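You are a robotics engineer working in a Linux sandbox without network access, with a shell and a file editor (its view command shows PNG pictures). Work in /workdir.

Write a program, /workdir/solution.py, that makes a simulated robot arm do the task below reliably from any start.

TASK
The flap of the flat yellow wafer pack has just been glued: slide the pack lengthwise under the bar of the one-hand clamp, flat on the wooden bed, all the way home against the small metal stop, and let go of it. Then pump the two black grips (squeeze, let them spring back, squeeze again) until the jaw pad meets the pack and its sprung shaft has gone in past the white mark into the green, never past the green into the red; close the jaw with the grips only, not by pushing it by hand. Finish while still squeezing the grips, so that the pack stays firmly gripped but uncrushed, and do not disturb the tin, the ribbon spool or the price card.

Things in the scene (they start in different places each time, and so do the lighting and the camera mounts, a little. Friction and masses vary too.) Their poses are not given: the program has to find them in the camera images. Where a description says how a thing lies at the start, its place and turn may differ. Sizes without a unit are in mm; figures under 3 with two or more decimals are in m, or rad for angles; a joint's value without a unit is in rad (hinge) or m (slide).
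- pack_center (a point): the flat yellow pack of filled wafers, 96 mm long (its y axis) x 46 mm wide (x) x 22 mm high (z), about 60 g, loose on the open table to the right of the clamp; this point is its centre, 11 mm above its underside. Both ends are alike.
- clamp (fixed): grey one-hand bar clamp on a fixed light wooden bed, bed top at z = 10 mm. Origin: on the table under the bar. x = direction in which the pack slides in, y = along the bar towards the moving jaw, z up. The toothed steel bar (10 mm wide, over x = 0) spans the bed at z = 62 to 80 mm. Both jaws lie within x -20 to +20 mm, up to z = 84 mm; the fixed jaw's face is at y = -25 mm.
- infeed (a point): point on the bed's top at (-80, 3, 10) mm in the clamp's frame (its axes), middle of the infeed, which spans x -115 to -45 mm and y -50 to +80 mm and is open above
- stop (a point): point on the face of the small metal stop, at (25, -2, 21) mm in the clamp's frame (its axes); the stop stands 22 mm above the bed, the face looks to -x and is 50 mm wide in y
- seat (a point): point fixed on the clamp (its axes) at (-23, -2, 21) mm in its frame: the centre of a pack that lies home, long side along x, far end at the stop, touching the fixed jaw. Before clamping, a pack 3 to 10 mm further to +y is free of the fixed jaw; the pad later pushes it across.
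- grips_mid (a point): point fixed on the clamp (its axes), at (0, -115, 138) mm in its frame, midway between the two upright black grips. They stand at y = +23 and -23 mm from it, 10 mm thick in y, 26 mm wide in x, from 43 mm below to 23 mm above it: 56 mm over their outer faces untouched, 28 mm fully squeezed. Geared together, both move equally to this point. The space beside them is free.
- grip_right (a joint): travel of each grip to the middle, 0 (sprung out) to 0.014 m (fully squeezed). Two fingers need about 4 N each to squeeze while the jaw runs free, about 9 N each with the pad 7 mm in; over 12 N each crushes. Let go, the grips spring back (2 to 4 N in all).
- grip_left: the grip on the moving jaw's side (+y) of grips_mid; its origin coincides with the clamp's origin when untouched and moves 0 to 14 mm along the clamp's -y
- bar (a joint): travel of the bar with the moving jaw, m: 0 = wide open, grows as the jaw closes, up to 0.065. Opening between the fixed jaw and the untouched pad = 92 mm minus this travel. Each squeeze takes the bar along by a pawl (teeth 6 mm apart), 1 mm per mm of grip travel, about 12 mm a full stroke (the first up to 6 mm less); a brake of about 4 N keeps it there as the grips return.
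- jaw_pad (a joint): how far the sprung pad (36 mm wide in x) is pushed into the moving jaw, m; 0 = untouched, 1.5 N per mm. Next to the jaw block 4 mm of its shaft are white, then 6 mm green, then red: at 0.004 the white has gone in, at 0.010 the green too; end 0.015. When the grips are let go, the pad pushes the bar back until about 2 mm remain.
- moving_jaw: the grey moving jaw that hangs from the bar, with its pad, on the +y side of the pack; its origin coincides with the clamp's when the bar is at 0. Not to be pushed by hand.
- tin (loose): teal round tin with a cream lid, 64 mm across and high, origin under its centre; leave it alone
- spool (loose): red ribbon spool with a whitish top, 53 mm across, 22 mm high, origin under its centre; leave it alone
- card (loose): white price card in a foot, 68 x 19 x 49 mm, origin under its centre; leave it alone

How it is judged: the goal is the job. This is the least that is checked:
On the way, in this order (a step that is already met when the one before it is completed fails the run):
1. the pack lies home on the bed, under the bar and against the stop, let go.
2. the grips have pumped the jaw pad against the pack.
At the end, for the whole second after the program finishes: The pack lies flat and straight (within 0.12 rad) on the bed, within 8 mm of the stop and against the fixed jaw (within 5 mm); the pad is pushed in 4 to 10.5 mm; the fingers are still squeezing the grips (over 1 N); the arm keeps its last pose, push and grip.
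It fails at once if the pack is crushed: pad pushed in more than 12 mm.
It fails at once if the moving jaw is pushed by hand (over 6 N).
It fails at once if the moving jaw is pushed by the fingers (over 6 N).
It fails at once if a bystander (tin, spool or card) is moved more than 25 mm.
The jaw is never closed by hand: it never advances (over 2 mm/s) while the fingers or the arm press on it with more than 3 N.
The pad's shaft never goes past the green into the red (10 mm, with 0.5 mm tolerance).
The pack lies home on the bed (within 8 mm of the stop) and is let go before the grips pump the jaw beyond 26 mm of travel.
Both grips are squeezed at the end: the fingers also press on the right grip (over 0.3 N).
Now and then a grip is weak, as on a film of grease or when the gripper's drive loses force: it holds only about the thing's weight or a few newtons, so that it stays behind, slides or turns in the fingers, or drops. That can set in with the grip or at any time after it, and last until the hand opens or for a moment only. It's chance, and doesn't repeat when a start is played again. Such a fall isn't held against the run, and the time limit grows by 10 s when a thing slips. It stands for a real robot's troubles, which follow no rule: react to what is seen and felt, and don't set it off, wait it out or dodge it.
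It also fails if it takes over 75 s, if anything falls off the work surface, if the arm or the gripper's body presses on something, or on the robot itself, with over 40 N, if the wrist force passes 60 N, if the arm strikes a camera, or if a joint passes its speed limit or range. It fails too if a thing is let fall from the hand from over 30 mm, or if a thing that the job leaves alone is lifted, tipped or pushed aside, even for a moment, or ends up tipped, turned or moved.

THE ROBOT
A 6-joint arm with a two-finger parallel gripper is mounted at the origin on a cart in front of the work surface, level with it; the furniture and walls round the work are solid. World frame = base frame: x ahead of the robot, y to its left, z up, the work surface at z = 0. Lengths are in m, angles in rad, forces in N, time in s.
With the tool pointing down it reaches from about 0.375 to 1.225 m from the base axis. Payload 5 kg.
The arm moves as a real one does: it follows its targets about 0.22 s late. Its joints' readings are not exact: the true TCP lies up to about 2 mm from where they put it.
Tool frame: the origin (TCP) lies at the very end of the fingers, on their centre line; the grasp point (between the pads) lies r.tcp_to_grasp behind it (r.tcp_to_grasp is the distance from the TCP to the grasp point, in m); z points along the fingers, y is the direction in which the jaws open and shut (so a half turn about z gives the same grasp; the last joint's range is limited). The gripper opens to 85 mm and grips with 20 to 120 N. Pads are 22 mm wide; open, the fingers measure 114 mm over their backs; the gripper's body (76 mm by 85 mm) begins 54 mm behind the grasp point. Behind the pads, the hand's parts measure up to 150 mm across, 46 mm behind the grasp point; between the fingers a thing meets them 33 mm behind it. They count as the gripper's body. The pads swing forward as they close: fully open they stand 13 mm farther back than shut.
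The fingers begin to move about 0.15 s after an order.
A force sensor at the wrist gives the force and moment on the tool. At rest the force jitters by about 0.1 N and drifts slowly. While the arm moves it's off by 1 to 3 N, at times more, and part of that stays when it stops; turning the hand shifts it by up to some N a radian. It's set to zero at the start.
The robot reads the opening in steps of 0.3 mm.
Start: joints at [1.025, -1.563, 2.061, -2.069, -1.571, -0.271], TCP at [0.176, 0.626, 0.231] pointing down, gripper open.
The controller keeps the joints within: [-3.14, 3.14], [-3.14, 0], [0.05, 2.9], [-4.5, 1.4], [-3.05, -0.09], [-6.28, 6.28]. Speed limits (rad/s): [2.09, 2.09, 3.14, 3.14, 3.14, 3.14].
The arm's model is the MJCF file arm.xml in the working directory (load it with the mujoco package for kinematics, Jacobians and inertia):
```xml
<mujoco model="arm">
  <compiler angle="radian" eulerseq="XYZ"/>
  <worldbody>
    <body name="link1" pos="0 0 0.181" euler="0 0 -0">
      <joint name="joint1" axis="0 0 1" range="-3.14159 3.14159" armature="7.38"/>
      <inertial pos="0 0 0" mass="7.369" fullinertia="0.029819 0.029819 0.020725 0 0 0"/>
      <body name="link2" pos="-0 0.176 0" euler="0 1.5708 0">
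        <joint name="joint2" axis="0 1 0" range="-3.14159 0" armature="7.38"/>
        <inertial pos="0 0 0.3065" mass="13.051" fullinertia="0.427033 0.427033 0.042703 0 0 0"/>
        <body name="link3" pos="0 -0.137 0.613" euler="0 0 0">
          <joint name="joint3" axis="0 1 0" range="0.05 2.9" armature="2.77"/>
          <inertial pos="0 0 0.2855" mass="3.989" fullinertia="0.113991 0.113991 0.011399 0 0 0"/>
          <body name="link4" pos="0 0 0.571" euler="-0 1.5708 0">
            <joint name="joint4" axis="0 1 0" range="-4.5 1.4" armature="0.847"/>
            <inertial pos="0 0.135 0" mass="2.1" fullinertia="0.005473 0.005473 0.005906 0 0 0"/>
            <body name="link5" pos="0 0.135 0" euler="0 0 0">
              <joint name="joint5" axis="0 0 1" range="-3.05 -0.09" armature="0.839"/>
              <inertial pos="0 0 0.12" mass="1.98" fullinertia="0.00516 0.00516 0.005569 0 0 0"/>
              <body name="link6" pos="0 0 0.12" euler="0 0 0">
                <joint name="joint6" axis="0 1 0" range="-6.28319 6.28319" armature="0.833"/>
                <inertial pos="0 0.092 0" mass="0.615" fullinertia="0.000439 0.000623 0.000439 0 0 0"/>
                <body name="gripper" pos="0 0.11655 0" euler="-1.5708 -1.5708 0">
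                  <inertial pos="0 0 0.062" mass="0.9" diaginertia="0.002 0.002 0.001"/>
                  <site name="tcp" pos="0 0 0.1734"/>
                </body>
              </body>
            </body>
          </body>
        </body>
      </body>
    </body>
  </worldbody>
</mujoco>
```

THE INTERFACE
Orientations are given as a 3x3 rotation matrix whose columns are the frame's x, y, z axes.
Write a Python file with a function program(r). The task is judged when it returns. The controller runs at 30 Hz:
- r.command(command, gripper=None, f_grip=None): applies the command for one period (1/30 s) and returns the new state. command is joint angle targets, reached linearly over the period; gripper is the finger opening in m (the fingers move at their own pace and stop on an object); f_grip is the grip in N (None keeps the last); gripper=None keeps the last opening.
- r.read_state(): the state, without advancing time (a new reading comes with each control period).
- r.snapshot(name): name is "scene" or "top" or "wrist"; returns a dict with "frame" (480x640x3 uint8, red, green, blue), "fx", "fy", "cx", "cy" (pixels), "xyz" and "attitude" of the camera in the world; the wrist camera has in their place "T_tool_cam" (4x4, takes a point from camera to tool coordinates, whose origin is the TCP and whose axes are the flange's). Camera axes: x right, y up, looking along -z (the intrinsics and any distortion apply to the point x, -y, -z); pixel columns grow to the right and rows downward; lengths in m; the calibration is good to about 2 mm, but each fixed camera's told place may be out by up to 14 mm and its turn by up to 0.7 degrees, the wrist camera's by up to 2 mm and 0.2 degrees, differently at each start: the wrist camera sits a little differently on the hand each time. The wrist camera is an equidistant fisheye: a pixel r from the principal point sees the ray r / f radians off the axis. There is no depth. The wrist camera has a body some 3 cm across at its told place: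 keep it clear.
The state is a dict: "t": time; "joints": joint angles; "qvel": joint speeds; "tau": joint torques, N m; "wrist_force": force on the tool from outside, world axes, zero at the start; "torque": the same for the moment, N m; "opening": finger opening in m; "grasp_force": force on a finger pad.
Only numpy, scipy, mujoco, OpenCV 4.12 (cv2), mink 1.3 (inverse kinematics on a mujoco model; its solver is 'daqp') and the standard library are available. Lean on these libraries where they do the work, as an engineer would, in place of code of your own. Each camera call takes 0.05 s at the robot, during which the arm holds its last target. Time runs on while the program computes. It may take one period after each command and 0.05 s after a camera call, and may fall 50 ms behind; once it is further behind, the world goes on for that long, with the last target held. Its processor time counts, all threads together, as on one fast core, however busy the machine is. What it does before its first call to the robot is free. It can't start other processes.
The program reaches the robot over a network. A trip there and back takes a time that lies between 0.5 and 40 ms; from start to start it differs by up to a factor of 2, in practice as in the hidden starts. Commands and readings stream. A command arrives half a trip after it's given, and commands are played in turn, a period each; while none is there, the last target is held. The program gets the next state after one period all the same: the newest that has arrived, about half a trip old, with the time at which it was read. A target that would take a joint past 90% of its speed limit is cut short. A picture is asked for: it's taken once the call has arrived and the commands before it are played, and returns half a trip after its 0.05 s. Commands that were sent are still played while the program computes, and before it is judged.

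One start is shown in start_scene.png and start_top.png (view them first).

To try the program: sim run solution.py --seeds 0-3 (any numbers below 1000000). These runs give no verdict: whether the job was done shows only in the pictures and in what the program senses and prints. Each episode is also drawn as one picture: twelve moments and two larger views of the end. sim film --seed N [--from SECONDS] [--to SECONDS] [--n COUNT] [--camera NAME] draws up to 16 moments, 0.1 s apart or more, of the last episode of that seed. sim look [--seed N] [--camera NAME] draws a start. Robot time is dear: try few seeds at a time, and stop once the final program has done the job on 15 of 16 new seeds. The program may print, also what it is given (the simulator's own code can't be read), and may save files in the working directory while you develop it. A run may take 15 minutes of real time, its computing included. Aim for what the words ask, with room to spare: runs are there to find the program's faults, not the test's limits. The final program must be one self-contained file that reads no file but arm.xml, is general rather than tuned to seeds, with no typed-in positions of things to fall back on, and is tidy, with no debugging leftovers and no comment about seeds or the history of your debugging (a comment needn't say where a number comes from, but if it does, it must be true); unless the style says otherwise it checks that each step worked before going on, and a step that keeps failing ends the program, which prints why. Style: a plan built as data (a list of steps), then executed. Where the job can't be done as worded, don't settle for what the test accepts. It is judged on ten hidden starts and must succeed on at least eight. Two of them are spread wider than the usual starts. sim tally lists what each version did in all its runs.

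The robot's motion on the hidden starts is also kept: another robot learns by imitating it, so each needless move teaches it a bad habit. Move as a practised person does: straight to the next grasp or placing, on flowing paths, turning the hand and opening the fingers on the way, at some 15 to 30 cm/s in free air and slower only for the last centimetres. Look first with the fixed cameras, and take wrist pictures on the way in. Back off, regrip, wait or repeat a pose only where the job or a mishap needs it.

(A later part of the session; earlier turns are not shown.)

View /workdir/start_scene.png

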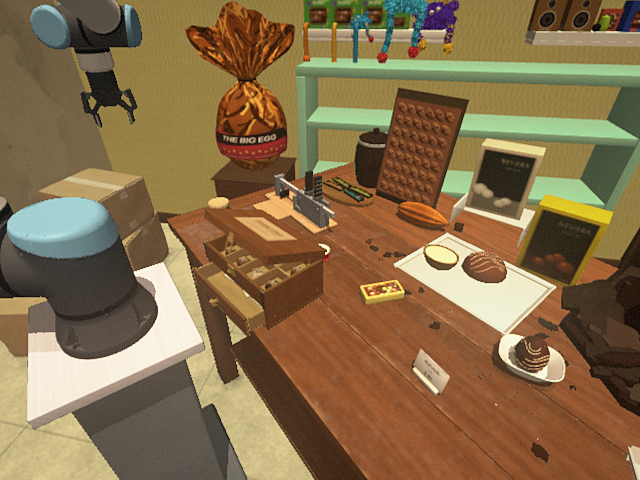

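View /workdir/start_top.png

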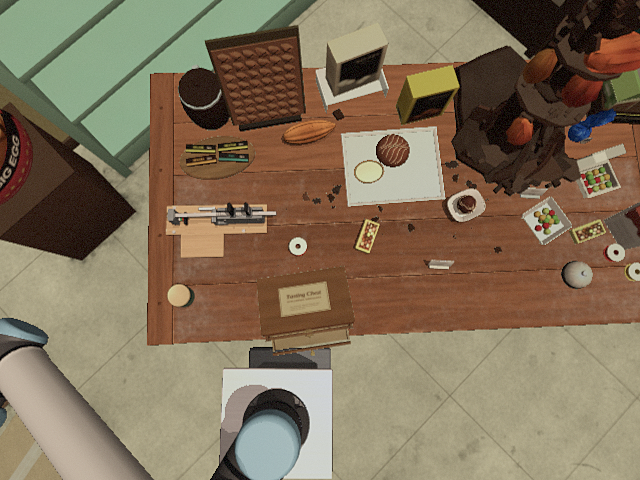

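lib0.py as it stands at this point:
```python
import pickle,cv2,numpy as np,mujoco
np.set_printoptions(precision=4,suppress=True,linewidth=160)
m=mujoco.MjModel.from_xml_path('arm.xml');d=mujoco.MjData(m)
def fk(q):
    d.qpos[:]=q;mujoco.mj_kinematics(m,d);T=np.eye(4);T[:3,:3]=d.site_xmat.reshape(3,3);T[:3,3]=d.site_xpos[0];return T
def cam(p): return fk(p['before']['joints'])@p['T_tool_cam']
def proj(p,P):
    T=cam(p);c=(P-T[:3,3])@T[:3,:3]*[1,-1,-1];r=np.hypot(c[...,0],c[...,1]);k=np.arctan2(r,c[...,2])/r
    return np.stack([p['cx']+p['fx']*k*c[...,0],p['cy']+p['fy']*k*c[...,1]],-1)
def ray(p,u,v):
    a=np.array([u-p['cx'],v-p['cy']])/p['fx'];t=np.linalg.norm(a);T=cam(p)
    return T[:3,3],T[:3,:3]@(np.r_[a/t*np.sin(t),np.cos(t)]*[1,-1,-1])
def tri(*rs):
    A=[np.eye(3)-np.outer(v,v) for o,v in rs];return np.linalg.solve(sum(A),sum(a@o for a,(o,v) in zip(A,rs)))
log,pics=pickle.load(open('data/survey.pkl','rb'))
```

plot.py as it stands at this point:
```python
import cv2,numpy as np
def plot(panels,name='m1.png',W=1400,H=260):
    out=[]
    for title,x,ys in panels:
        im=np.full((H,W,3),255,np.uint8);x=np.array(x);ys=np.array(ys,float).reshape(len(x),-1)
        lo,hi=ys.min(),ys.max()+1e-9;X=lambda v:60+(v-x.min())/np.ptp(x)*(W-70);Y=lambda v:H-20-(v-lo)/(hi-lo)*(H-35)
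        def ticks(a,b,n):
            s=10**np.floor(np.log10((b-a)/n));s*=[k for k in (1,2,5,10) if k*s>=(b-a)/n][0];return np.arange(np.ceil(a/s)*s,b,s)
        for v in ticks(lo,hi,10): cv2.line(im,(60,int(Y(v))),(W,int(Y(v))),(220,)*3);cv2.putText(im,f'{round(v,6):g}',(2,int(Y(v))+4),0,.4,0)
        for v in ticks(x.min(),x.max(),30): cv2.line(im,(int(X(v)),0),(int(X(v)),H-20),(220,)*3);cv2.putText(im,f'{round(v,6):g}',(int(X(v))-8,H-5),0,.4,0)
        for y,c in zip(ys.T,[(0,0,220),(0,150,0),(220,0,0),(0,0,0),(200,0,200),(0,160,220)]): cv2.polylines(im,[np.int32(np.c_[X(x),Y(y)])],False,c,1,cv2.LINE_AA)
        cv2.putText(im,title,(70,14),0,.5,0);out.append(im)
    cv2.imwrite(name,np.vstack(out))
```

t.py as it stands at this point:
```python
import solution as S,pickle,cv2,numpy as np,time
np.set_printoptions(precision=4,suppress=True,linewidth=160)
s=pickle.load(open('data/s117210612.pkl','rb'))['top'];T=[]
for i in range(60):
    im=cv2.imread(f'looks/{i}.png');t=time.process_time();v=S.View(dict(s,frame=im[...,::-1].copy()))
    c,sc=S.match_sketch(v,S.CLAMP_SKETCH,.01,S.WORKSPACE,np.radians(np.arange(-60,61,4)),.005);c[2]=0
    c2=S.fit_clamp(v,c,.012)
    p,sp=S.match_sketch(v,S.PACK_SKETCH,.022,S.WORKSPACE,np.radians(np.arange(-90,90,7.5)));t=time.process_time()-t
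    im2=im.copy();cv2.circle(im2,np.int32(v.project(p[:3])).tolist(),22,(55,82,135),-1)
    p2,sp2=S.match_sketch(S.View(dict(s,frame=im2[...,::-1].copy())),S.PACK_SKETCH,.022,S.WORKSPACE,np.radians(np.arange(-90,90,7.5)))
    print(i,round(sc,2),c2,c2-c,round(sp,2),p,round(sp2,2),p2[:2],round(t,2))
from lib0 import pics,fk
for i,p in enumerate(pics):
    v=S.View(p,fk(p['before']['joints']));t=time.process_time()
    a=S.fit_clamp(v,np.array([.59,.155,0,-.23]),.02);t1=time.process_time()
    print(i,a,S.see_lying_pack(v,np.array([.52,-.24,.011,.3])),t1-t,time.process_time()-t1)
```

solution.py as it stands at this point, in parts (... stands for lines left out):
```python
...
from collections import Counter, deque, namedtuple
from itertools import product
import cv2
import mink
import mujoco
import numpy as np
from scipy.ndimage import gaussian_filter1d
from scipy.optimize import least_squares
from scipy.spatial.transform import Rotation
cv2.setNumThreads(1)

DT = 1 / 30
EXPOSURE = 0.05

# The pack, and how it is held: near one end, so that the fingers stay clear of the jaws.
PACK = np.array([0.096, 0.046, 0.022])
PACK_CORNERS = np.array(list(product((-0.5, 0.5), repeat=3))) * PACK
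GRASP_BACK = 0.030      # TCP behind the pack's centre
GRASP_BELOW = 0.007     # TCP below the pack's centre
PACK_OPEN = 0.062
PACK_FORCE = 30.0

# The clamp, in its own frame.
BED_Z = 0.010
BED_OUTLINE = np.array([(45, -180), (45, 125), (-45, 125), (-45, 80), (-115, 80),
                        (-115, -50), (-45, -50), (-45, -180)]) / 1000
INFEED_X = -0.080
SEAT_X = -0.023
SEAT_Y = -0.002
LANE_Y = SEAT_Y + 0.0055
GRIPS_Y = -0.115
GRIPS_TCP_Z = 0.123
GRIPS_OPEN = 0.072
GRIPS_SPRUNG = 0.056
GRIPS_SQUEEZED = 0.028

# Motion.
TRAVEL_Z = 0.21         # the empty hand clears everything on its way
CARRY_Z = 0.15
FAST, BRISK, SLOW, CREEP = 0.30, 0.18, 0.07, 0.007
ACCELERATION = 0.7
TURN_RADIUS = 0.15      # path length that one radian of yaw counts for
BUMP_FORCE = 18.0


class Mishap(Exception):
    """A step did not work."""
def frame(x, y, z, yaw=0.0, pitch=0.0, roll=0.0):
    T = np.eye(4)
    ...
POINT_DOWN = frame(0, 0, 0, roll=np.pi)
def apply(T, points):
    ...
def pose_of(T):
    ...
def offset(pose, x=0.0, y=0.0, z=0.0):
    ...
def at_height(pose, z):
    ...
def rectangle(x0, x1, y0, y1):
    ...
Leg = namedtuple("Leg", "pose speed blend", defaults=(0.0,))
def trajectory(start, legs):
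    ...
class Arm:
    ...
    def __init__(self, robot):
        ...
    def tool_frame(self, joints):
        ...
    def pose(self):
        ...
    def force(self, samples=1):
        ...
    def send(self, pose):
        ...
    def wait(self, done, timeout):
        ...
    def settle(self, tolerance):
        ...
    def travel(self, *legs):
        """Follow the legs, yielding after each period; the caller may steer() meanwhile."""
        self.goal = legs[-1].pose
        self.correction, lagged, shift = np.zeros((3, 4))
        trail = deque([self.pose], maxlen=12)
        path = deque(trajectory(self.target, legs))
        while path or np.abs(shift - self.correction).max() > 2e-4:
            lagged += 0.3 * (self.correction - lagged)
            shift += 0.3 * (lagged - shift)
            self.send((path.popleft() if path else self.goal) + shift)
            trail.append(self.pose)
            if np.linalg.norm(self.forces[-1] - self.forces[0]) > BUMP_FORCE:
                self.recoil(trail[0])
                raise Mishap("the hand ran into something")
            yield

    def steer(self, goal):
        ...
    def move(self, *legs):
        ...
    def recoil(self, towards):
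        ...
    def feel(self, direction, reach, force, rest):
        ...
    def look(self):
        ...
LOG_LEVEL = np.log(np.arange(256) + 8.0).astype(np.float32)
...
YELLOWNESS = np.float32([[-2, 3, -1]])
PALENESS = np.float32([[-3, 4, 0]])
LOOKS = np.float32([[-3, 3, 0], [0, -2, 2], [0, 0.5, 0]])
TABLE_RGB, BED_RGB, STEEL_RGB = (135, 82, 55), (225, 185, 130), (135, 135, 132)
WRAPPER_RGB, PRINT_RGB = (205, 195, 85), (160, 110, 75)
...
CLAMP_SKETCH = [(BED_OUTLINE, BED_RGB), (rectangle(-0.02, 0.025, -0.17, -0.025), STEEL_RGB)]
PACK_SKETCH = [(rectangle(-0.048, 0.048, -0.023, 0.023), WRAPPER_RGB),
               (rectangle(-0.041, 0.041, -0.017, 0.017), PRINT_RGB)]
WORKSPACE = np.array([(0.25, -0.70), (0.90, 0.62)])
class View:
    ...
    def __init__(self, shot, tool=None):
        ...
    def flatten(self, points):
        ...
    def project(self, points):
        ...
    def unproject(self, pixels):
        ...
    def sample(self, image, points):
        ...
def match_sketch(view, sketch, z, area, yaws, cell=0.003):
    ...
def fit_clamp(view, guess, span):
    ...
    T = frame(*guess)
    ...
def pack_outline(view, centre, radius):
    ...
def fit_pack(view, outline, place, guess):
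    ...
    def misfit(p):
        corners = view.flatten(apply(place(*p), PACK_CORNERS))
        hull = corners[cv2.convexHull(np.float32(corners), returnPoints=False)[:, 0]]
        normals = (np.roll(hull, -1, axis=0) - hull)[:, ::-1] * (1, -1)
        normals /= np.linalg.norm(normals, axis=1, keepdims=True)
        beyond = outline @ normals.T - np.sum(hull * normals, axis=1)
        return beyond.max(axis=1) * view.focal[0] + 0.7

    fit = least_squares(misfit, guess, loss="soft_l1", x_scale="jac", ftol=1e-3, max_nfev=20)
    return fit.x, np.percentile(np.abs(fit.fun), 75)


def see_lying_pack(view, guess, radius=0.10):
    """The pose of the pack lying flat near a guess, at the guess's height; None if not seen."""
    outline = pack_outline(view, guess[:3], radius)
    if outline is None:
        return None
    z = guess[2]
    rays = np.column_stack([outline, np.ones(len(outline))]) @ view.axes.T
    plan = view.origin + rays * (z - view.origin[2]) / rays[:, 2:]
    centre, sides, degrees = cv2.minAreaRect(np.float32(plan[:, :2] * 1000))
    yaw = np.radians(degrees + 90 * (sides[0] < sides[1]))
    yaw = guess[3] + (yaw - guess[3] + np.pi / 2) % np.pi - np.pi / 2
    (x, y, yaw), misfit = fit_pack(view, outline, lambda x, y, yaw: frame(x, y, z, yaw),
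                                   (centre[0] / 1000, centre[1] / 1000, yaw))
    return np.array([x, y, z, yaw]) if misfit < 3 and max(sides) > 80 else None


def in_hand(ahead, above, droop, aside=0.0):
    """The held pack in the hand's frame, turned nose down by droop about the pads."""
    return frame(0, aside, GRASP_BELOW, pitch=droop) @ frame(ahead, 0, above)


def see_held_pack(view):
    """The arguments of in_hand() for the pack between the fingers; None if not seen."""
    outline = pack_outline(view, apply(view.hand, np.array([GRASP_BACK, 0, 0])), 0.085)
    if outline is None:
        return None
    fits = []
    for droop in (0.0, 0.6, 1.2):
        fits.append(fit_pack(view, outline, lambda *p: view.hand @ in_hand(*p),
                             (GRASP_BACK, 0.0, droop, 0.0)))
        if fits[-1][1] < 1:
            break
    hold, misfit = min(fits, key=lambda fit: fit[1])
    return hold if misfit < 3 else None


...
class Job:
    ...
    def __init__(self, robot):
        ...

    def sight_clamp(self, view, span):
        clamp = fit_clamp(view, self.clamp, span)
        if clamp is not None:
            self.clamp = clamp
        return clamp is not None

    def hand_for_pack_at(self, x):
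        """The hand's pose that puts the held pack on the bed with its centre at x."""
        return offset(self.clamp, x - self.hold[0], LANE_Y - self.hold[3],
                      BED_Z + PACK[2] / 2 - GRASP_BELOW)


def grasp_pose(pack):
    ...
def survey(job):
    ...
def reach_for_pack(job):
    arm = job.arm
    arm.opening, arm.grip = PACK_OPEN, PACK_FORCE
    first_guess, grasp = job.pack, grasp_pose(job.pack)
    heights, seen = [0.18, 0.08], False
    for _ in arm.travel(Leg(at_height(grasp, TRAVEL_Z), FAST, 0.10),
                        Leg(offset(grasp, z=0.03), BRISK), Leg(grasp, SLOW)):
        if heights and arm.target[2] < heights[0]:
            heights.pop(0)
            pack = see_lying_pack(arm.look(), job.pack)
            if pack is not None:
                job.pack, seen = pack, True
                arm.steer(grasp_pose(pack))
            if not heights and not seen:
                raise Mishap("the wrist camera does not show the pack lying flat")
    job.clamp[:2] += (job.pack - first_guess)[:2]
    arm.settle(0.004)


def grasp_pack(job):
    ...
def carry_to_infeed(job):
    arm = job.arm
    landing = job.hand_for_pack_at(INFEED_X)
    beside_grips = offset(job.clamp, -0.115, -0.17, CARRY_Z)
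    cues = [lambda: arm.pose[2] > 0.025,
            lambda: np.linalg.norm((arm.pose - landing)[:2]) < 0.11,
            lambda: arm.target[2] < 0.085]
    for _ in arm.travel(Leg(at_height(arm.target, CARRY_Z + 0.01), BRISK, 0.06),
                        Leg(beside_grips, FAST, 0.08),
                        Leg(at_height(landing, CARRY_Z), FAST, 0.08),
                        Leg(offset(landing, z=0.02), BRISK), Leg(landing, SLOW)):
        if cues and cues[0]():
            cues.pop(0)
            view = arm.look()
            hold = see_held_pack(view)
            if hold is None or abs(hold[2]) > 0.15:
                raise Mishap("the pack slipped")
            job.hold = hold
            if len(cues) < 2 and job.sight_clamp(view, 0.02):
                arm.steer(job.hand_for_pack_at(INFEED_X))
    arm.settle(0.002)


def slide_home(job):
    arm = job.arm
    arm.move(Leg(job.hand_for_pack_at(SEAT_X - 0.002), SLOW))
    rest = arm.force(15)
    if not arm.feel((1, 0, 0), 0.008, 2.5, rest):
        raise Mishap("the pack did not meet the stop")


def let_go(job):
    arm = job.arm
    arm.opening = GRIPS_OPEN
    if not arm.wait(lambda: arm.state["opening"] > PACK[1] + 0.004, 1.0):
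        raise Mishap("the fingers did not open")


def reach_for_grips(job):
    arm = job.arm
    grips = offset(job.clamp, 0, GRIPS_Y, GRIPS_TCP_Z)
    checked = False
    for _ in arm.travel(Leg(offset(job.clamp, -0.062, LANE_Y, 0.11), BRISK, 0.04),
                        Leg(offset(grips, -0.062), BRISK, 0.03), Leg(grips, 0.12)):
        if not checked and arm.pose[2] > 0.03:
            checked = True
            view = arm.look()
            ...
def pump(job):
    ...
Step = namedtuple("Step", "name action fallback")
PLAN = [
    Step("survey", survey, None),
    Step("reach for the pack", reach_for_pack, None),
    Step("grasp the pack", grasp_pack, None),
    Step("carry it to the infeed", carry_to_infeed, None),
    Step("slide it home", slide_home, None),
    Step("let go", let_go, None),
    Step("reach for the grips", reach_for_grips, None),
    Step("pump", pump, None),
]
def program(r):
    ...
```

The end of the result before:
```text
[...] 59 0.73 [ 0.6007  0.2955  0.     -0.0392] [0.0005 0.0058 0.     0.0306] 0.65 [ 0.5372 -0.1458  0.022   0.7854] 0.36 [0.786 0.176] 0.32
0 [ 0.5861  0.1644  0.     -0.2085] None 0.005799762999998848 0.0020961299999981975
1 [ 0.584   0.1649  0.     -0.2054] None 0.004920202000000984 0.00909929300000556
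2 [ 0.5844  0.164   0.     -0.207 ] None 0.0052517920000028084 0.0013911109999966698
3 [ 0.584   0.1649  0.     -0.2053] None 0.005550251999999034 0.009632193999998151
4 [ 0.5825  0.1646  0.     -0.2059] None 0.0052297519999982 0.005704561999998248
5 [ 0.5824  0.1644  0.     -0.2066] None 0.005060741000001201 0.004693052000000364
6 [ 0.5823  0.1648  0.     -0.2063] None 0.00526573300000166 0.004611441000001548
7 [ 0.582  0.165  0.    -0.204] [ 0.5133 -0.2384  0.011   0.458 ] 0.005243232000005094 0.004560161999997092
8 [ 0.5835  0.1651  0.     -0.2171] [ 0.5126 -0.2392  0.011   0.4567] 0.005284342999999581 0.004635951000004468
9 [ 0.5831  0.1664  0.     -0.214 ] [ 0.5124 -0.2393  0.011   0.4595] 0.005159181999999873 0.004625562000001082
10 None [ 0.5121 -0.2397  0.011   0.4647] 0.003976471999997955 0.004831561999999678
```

```bash
cd /workdir; cat > tail.py <<'E'


import pickle as _pk, os as _os
np.set_printoptions(precision=4,suppress=True,linewidth=160)
_program=program
class _R:
    def __init__(s,r): s.r=r; s.log=[]; s.pics=[]; s.marks=[]; s.step=''
    def read_state(s): return s.r.read_state()
    def command(s,q,gripper=None,f_grip=None):
        gripper=_inject(s,gripper)
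        st=s.r.command(q,gripper=gripper,f_grip=f_grip); s.log.append(dict(st,q=np.array(q),g=gripper,step=s.step)); return st
    def snapshot(s,n):
        b=s.r.read_state(); p=s.r.snapshot(n); s.pics.append(dict(p,name=n,before=b,after=s.r.read_state(),step=s.step)); return p
def _inject(s,g): return g
def program(r):
    R=_R(r)
    def wrap(n):
        f=globals()[n]
        def g(*a,**k):
            o=f(*a,**k); print(f'   {r.read_state()["t"]:.2f} {n}',o); return o
        globals()[n]=g
    for n in ('fit_clamp','see_lying_pack','see_held_pack','squeeze'):
        if n in globals(): wrap(n)
    def ws(st):
        def g(job):
            R.step=st.name; R.job=job; print(f'{r.read_state()["t"]:.2f} {st.name}'); return st.action(job)
        return st._replace(action=g)
    PLAN[:]=[ws(s) for s in PLAN]
    if 'REPAIRS' in globals(): REPAIRS[:]=[ws(s) for s in REPAIRS]
    try: _program(R)
    finally:
        R.snapshot('wrist')
        k=int(R.pics[0]['frame'].sum())%100000; print('log',k)
        _pk.dump((R.log,R.pics,R.job.clamp),open(f'data/r{k}.pkl','wb'))
E
cat > show.py <<'E'
import sys,pickle,cv2,numpy as np
from lib0 import fk
from plot import plot
import solution as S
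log,pics,clamp=pickle.load(open(f'data/r{sys.argv[1]}.pkl','rb'))
t0,t1=(float(sys.argv[2]),float(sys.argv[3])) if len(sys.argv)>2 else (0,99)
log=[l for l in log if t0<=l['t']<=t1]
Ti=np.linalg.inv(S.frame(*clamp));t=[l['t'] for l in log]
P=np.array([S.apply(Ti,fk(l['joints'])[:3,3]) for l in log]);C=np.array([S.apply(Ti,fk(l['q'])[:3,3]) for l in log])
F=np.array([Ti[:3,:3]@l['wrist_force'] for l in log])
plot([('pos-end mm',t,np.c_[P-P[-1],C-P[-1]]*1e3),('F',t,F-F[0]),('opening',t,[(l['opening']*1e3,(l['g'] or .085)*1e3) for l in log]),('grasp',t,[l['grasp_force'] for l in log]),('speed',t,np.linalg.norm(np.gradient(P,np.array(t)+np.arange(len(t))*1e-9,axis=0),axis=1))])
im=[cv2.putText(p['frame'][...,::-1].copy(),f"{p['before']['t']:.1f} {p['step']}",(5,470),0,.6,(255,255,255)) for p in pics if t0<=p['before']['t']<=t1 and p['name']=='wrist']
while len(im)%3: im.append(im[0]*0)
if im: cv2.imwrite('m2.png',np.vstack([np.hstack(im[i:i+3]) for i in range(0,len(im),3)]))
E
cat solution.py tail.py > dev.py; sim run dev.py --seeds 0
```

```text
seed 0: ran (13.02 s, 0.38 s of it while the program computed)
  peaks (forces smoothed over 0.04 s; joint_speed as a share of its limit): {'wrist_N': 40.8, 'joint_speed': 0.39}
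  printed:
    0.00 survey
       0.19 fit_clamp [ 0.5942  0.1622  0.     -0.2228]
    0.43 reach for the pack
       3.86 see_lying_pack [ 0.5134 -0.2381  0.011   0.4771]
       4.44 see_lying_pack [ 0.5123 -0.2395  0.011   0.4612]
    5.38 grasp the pack
    5.67 carry it to the infeed
       6.17 see_held_pack [ 0.0294 -0.0036  0.0278 -0.0005]
       8.08 see_held_pack [ 0.0294 -0.0036  0.0285 -0.0006]
       8.08 fit_clamp [ 0.5832  0.165   0.     -0.2097]
       8.50 see_held_pack [ 0.0294 -0.0036  0.0272 -0.0005]
       8.50 fit_clamp [ 0.5833  0.164   0.     -0.2047]
    9.37 slide it home
    10.73 let go
    10.93 reach for the grips
    reach for the grips: the hand ran into something
    log 10612
seed 0 drawn, picture: /workdir/pics/film_4_0.png
1 run
```

```bash
cd /workdir; python show.py 10612 3 13; cp m2.png m3.png;  python show.py 10612 9 13
```

View /workdir/m1.png

View /workdir/m3.png

View /workdir/pics/film_4_0.png

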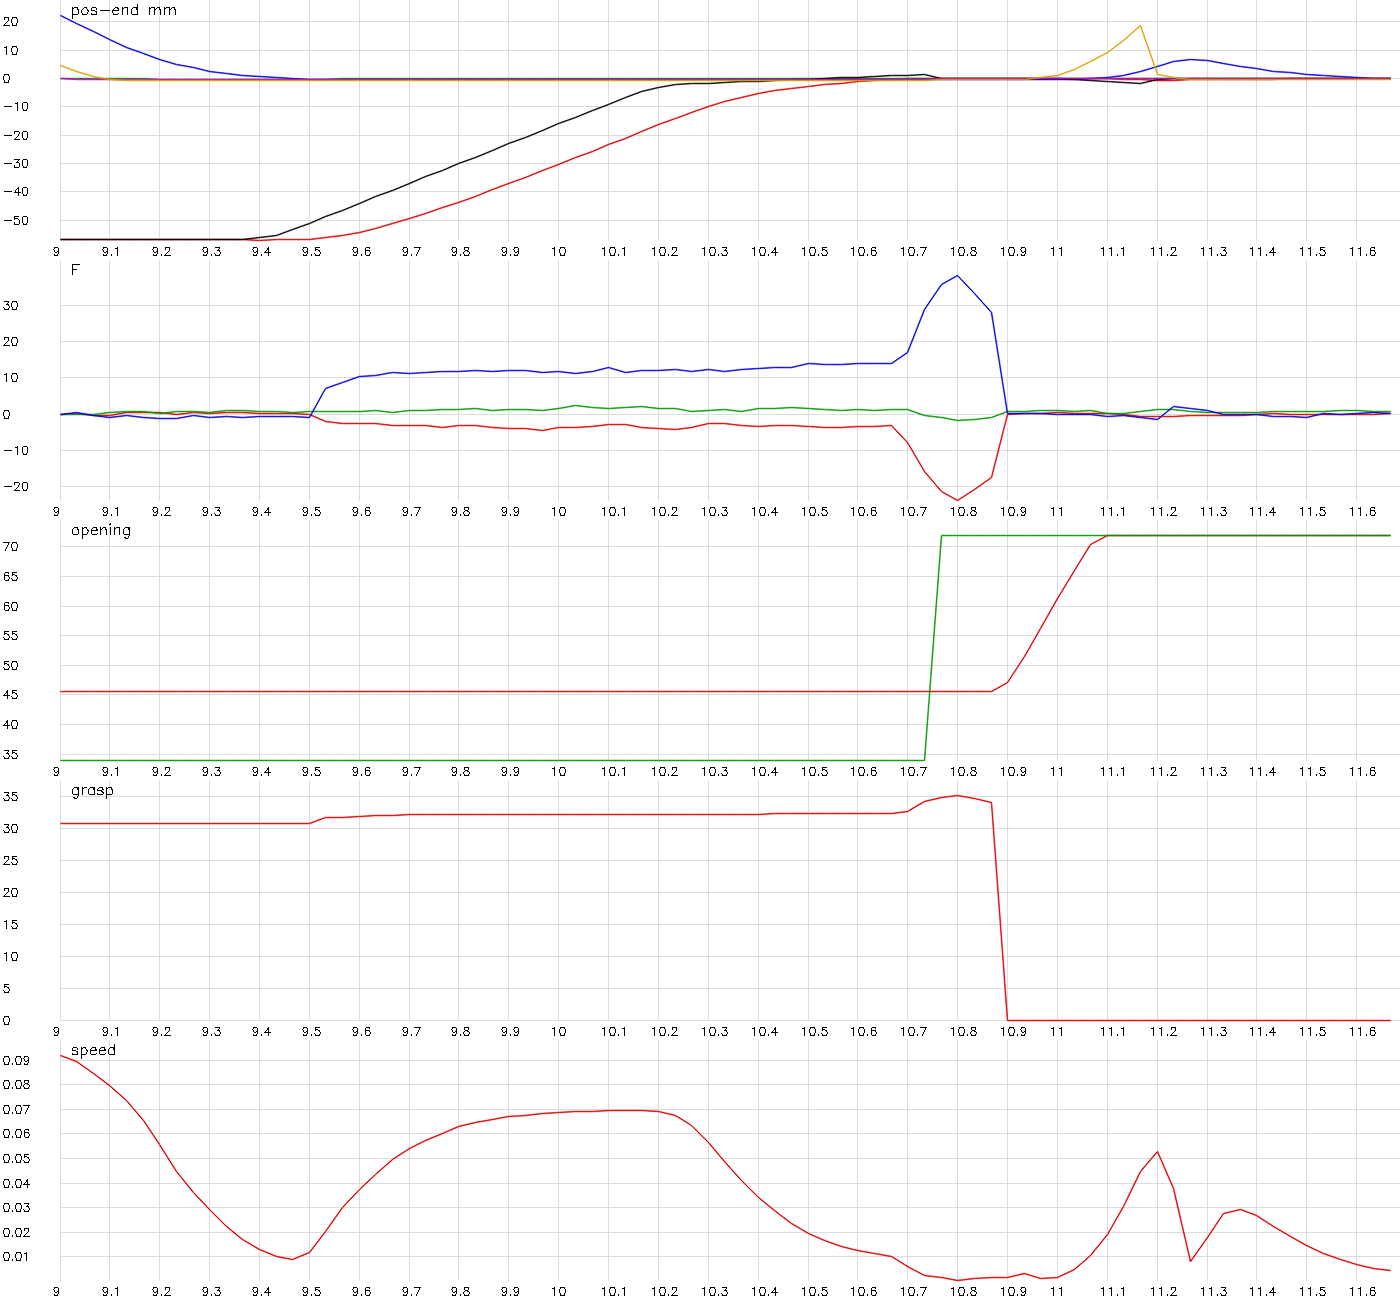

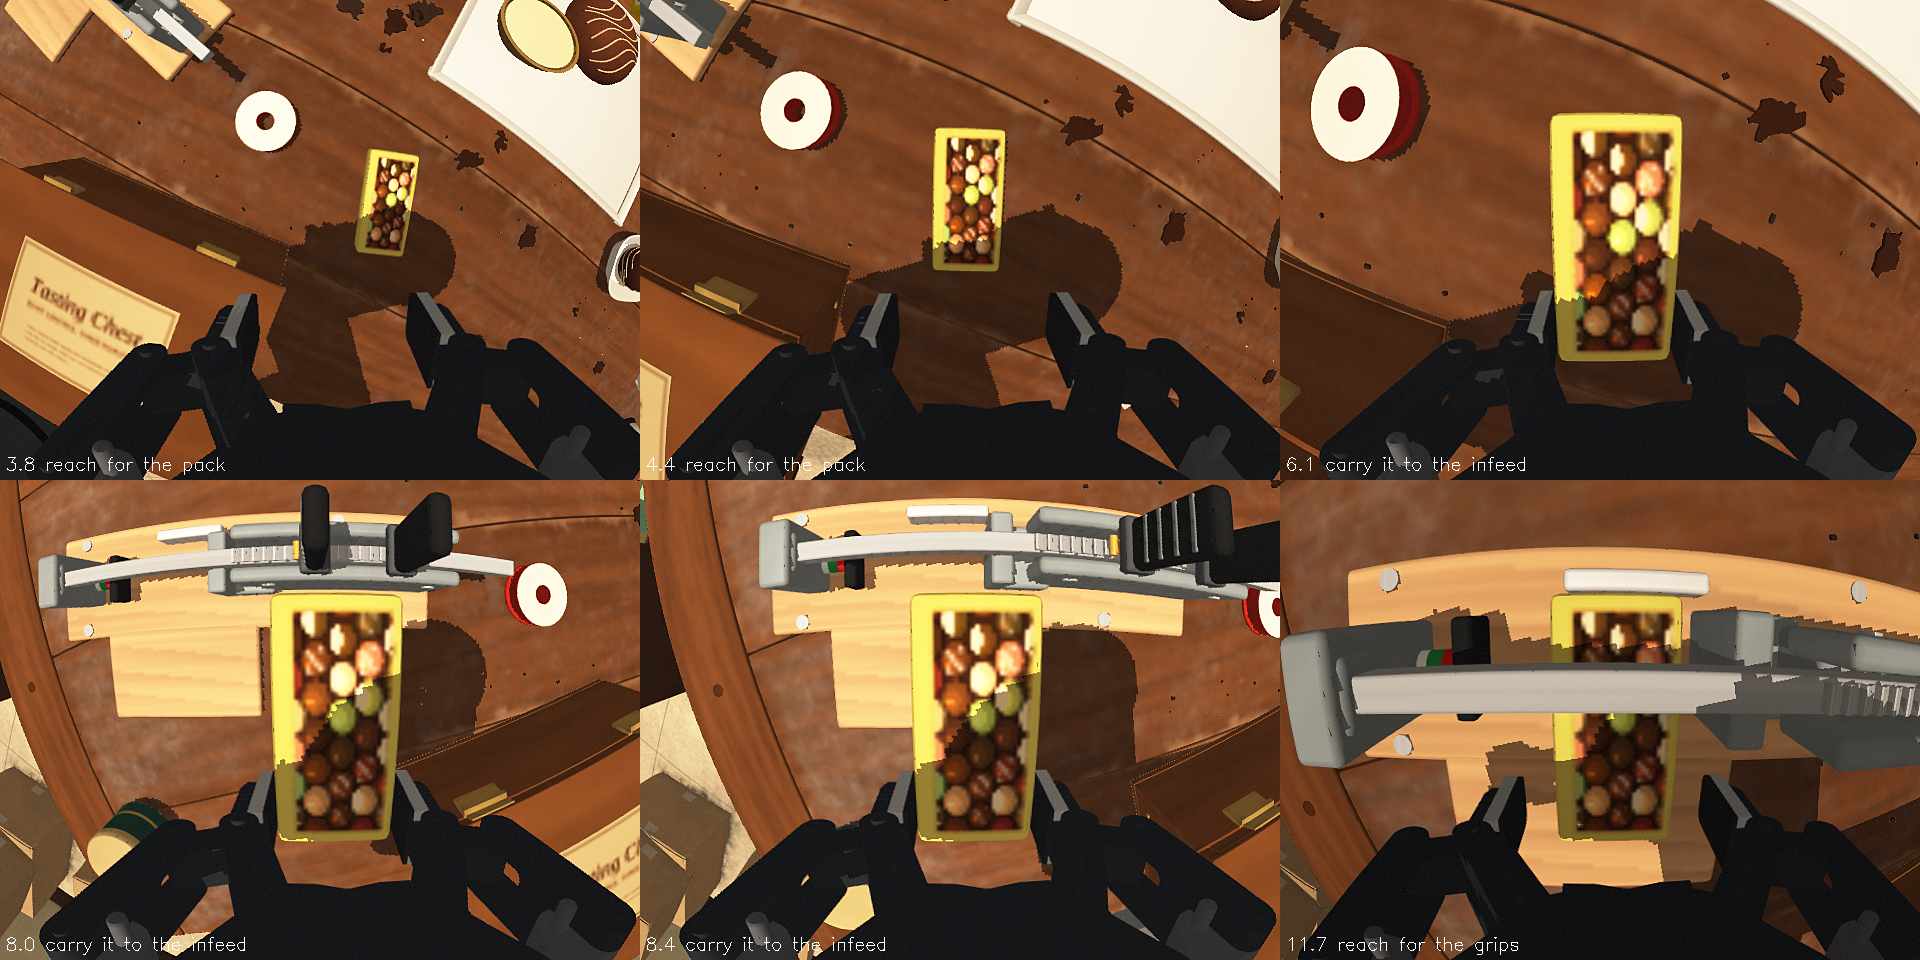

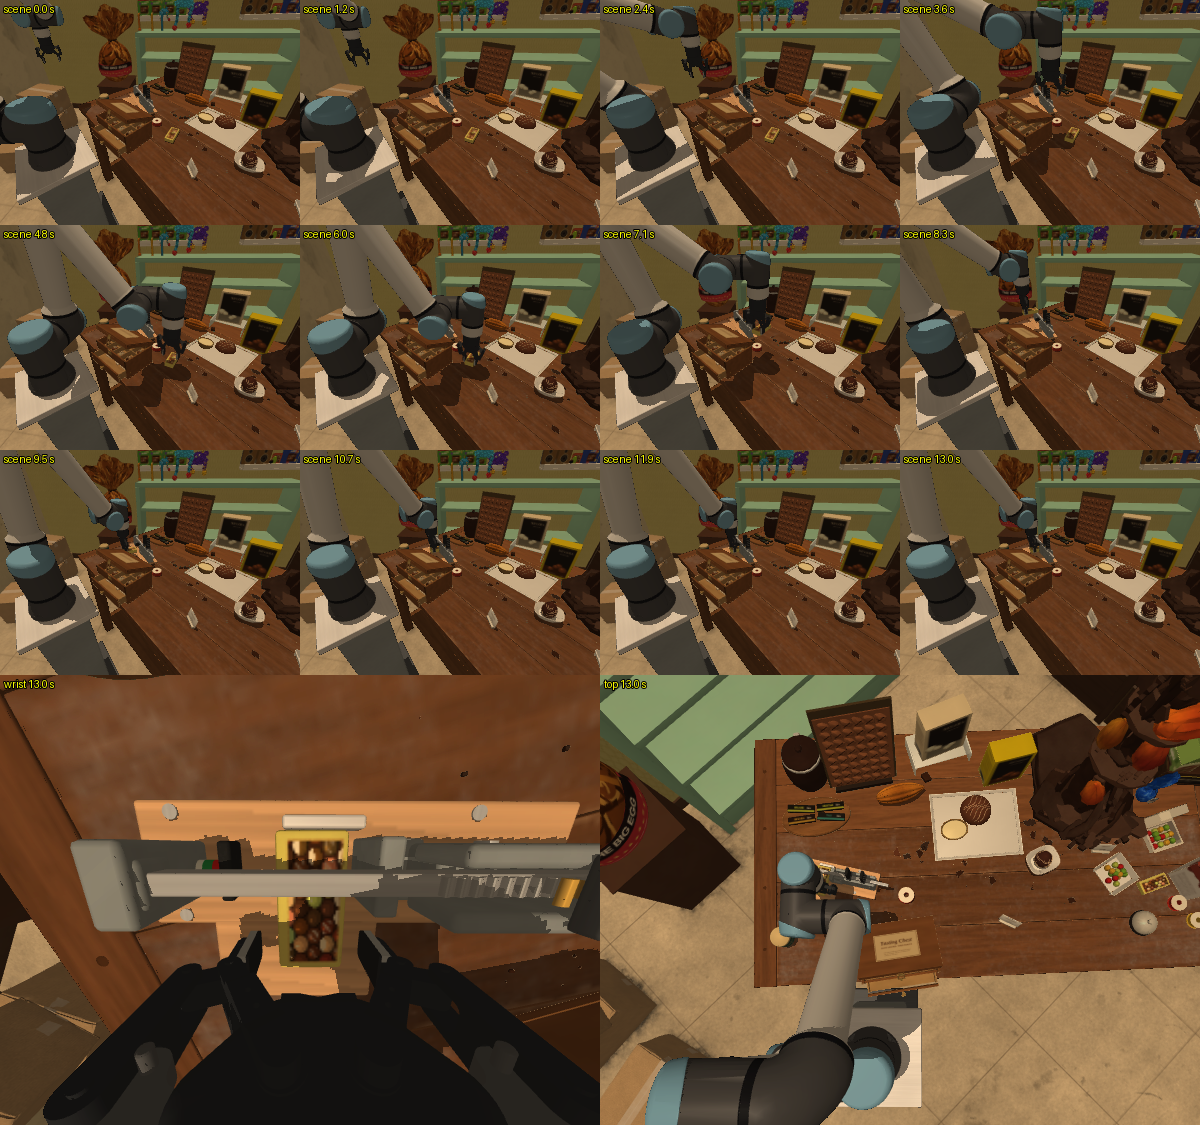

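```bash
cd /workdir; cat > ed.py <<'E'
def sub(*pairs,f='solution.py'):
    s=open(f).read()
    for a,b in zip(pairs[::2],pairs[1::2]):
        if isinstance(a,tuple):
            i=s.index(a[0]);j=s.index(a[1],i) if a[1] else len(s);s=s[:i]+b+s[j:]
        else:
            assert s.count(a)==1,(s.count(a),a);s=s.replace(a,b)
    open(f,'w').write(s)
E
cat > t.py <<'E'
from ed import sub
sub(('    def feel(','    def look('),'',
'''        self.goal = legs[-1].pose
''','''        self.goal = legs[-1].pose
        self.forces.extend([self.state["wrist_force"]] * self.forces.maxlen)
''',
'0.30, 0.18, 0.07, 0.007','0.30, 0.18, 0.07, 0.004',
'PACK_FORCE = 30.0','PACK_FORCE = 22.0',
'PACK_CORNERS = np.array(list(product((-0.5, 0.5), repeat=3))) * PACK','PACK_ROUNDING = 0.003\nPACK_CORNERS = np.array(list(product((-0.5, 0.5), repeat=3))) * (PACK - 2 * PACK_ROUNDING)',
'''        corners = view.flatten(apply(place(*p), PACK_CORNERS))
''','''        T = place(*p)
        corners = view.flatten(apply(T, PACK_CORNERS))
        rounding = PACK_ROUNDING / ((T[:3, 3] - view.origin) @ view.axes[:, 2])
''',
'beyond.max(axis=1) * view.focal[0] + 0.7','(beyond.max(axis=1) - rounding) * view.focal[0] + 0.7',
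'arm.settle(0.004)','arm.settle(0.002)',
('def slide_home','def let_go'),'''def slide_home(job):
    """Slide along the bed, pressing on it lightly, and creep the last bit up to the stop."""
    arm = job.arm
    in_the_air = arm.force(10)
    near = job.hand_for_pack_at(SEAT_X - 0.002)
    path = trajectory(arm.target, [Leg(near, SLOW), Leg(offset(near, 0.007), CREEP)])
    lift, drag = HOVER, deque(maxlen=10)
    for pose in path:
        press = (arm.force(2) - in_the_air)[2]
        lift += (0.0001 * (press - 1.5) if press > 1.5 else -0.0004) * DT
        arm.send(offset(pose, z=lift))
        drag.append(-arm.force()[0])
        if drag[-1] - np.median(drag) > 3.0:
            arm.send(offset(at_height(arm.pose, arm.target[2]), -0.0002))
            return
    raise Mishap("the pack did not meet the stop")


''',
'landing = job.hand_for_pack_at(INFEED_X)','landing = job.hand_for_pack_at(INFEED_X, HOVER)',
'arm.steer(job.hand_for_pack_at(INFEED_X))','arm.steer(job.hand_for_pack_at(INFEED_X, HOVER))',
'def hand_for_pack_at(self, x):','def hand_for_pack_at(self, x, lift=0.0):',
'BED_Z + PACK[2] / 2 - GRASP_BELOW)','BED_Z + PACK[2] / 2 - GRASP_BELOW + lift)',
'CARRY_Z = 0.15\n','CARRY_Z = 0.15\nHOVER = 0.0002\n')
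E
python t.py; cat solution.py tail.py > dev.py; sim run dev.py --seeds 0; python show.py 10612 9 60
```

View /workdir/m1.png

View /workdir/m2.png

```text
seed 0: ran (24.31 s, 0.37 s of it while the program computed)
  peaks (forces smoothed over 0.04 s; joint_speed as a share of its limit): {'wrist_N': 24.91, 'joint_speed': 0.39}
  printed:
    0.00 survey
       0.18 fit_clamp [ 0.5942  0.1622  0.     -0.2228]
    0.42 reach for the pack
       3.84 see_lying_pack [ 0.5134 -0.2391  0.011   0.4774]
       4.42 see_lying_pack [ 0.5125 -0.2395  0.011   0.4608]
    5.42 grasp the pack
    5.72 carry it to the infeed
       6.22 see_held_pack [ 0.0299 -0.      0.0104 -0.0004]
       8.13 see_held_pack [ 0.029  -0.0021  0.1357 -0.0006]
       8.13 fit_clamp [ 0.5833  0.1651  0.     -0.2086]
       8.55 see_held_pack [ 0.0291 -0.002   0.1348 -0.0006]
       8.55 fit_clamp [ 0.5834  0.1642  0.     -0.2055]
    9.45 slide it home
    10.88 let go
    11.08 reach for the grips
       11.54 fit_clamp [ 0.5834  0.164   0.     -0.2049]
       11.54 see_lying_pack [ 0.5618  0.1726  0.021  -0.2027]
    13.28 pump
    log 10612
seed 0 drawn, picture: /workdir/pics/film_5_0.png
1 run
```

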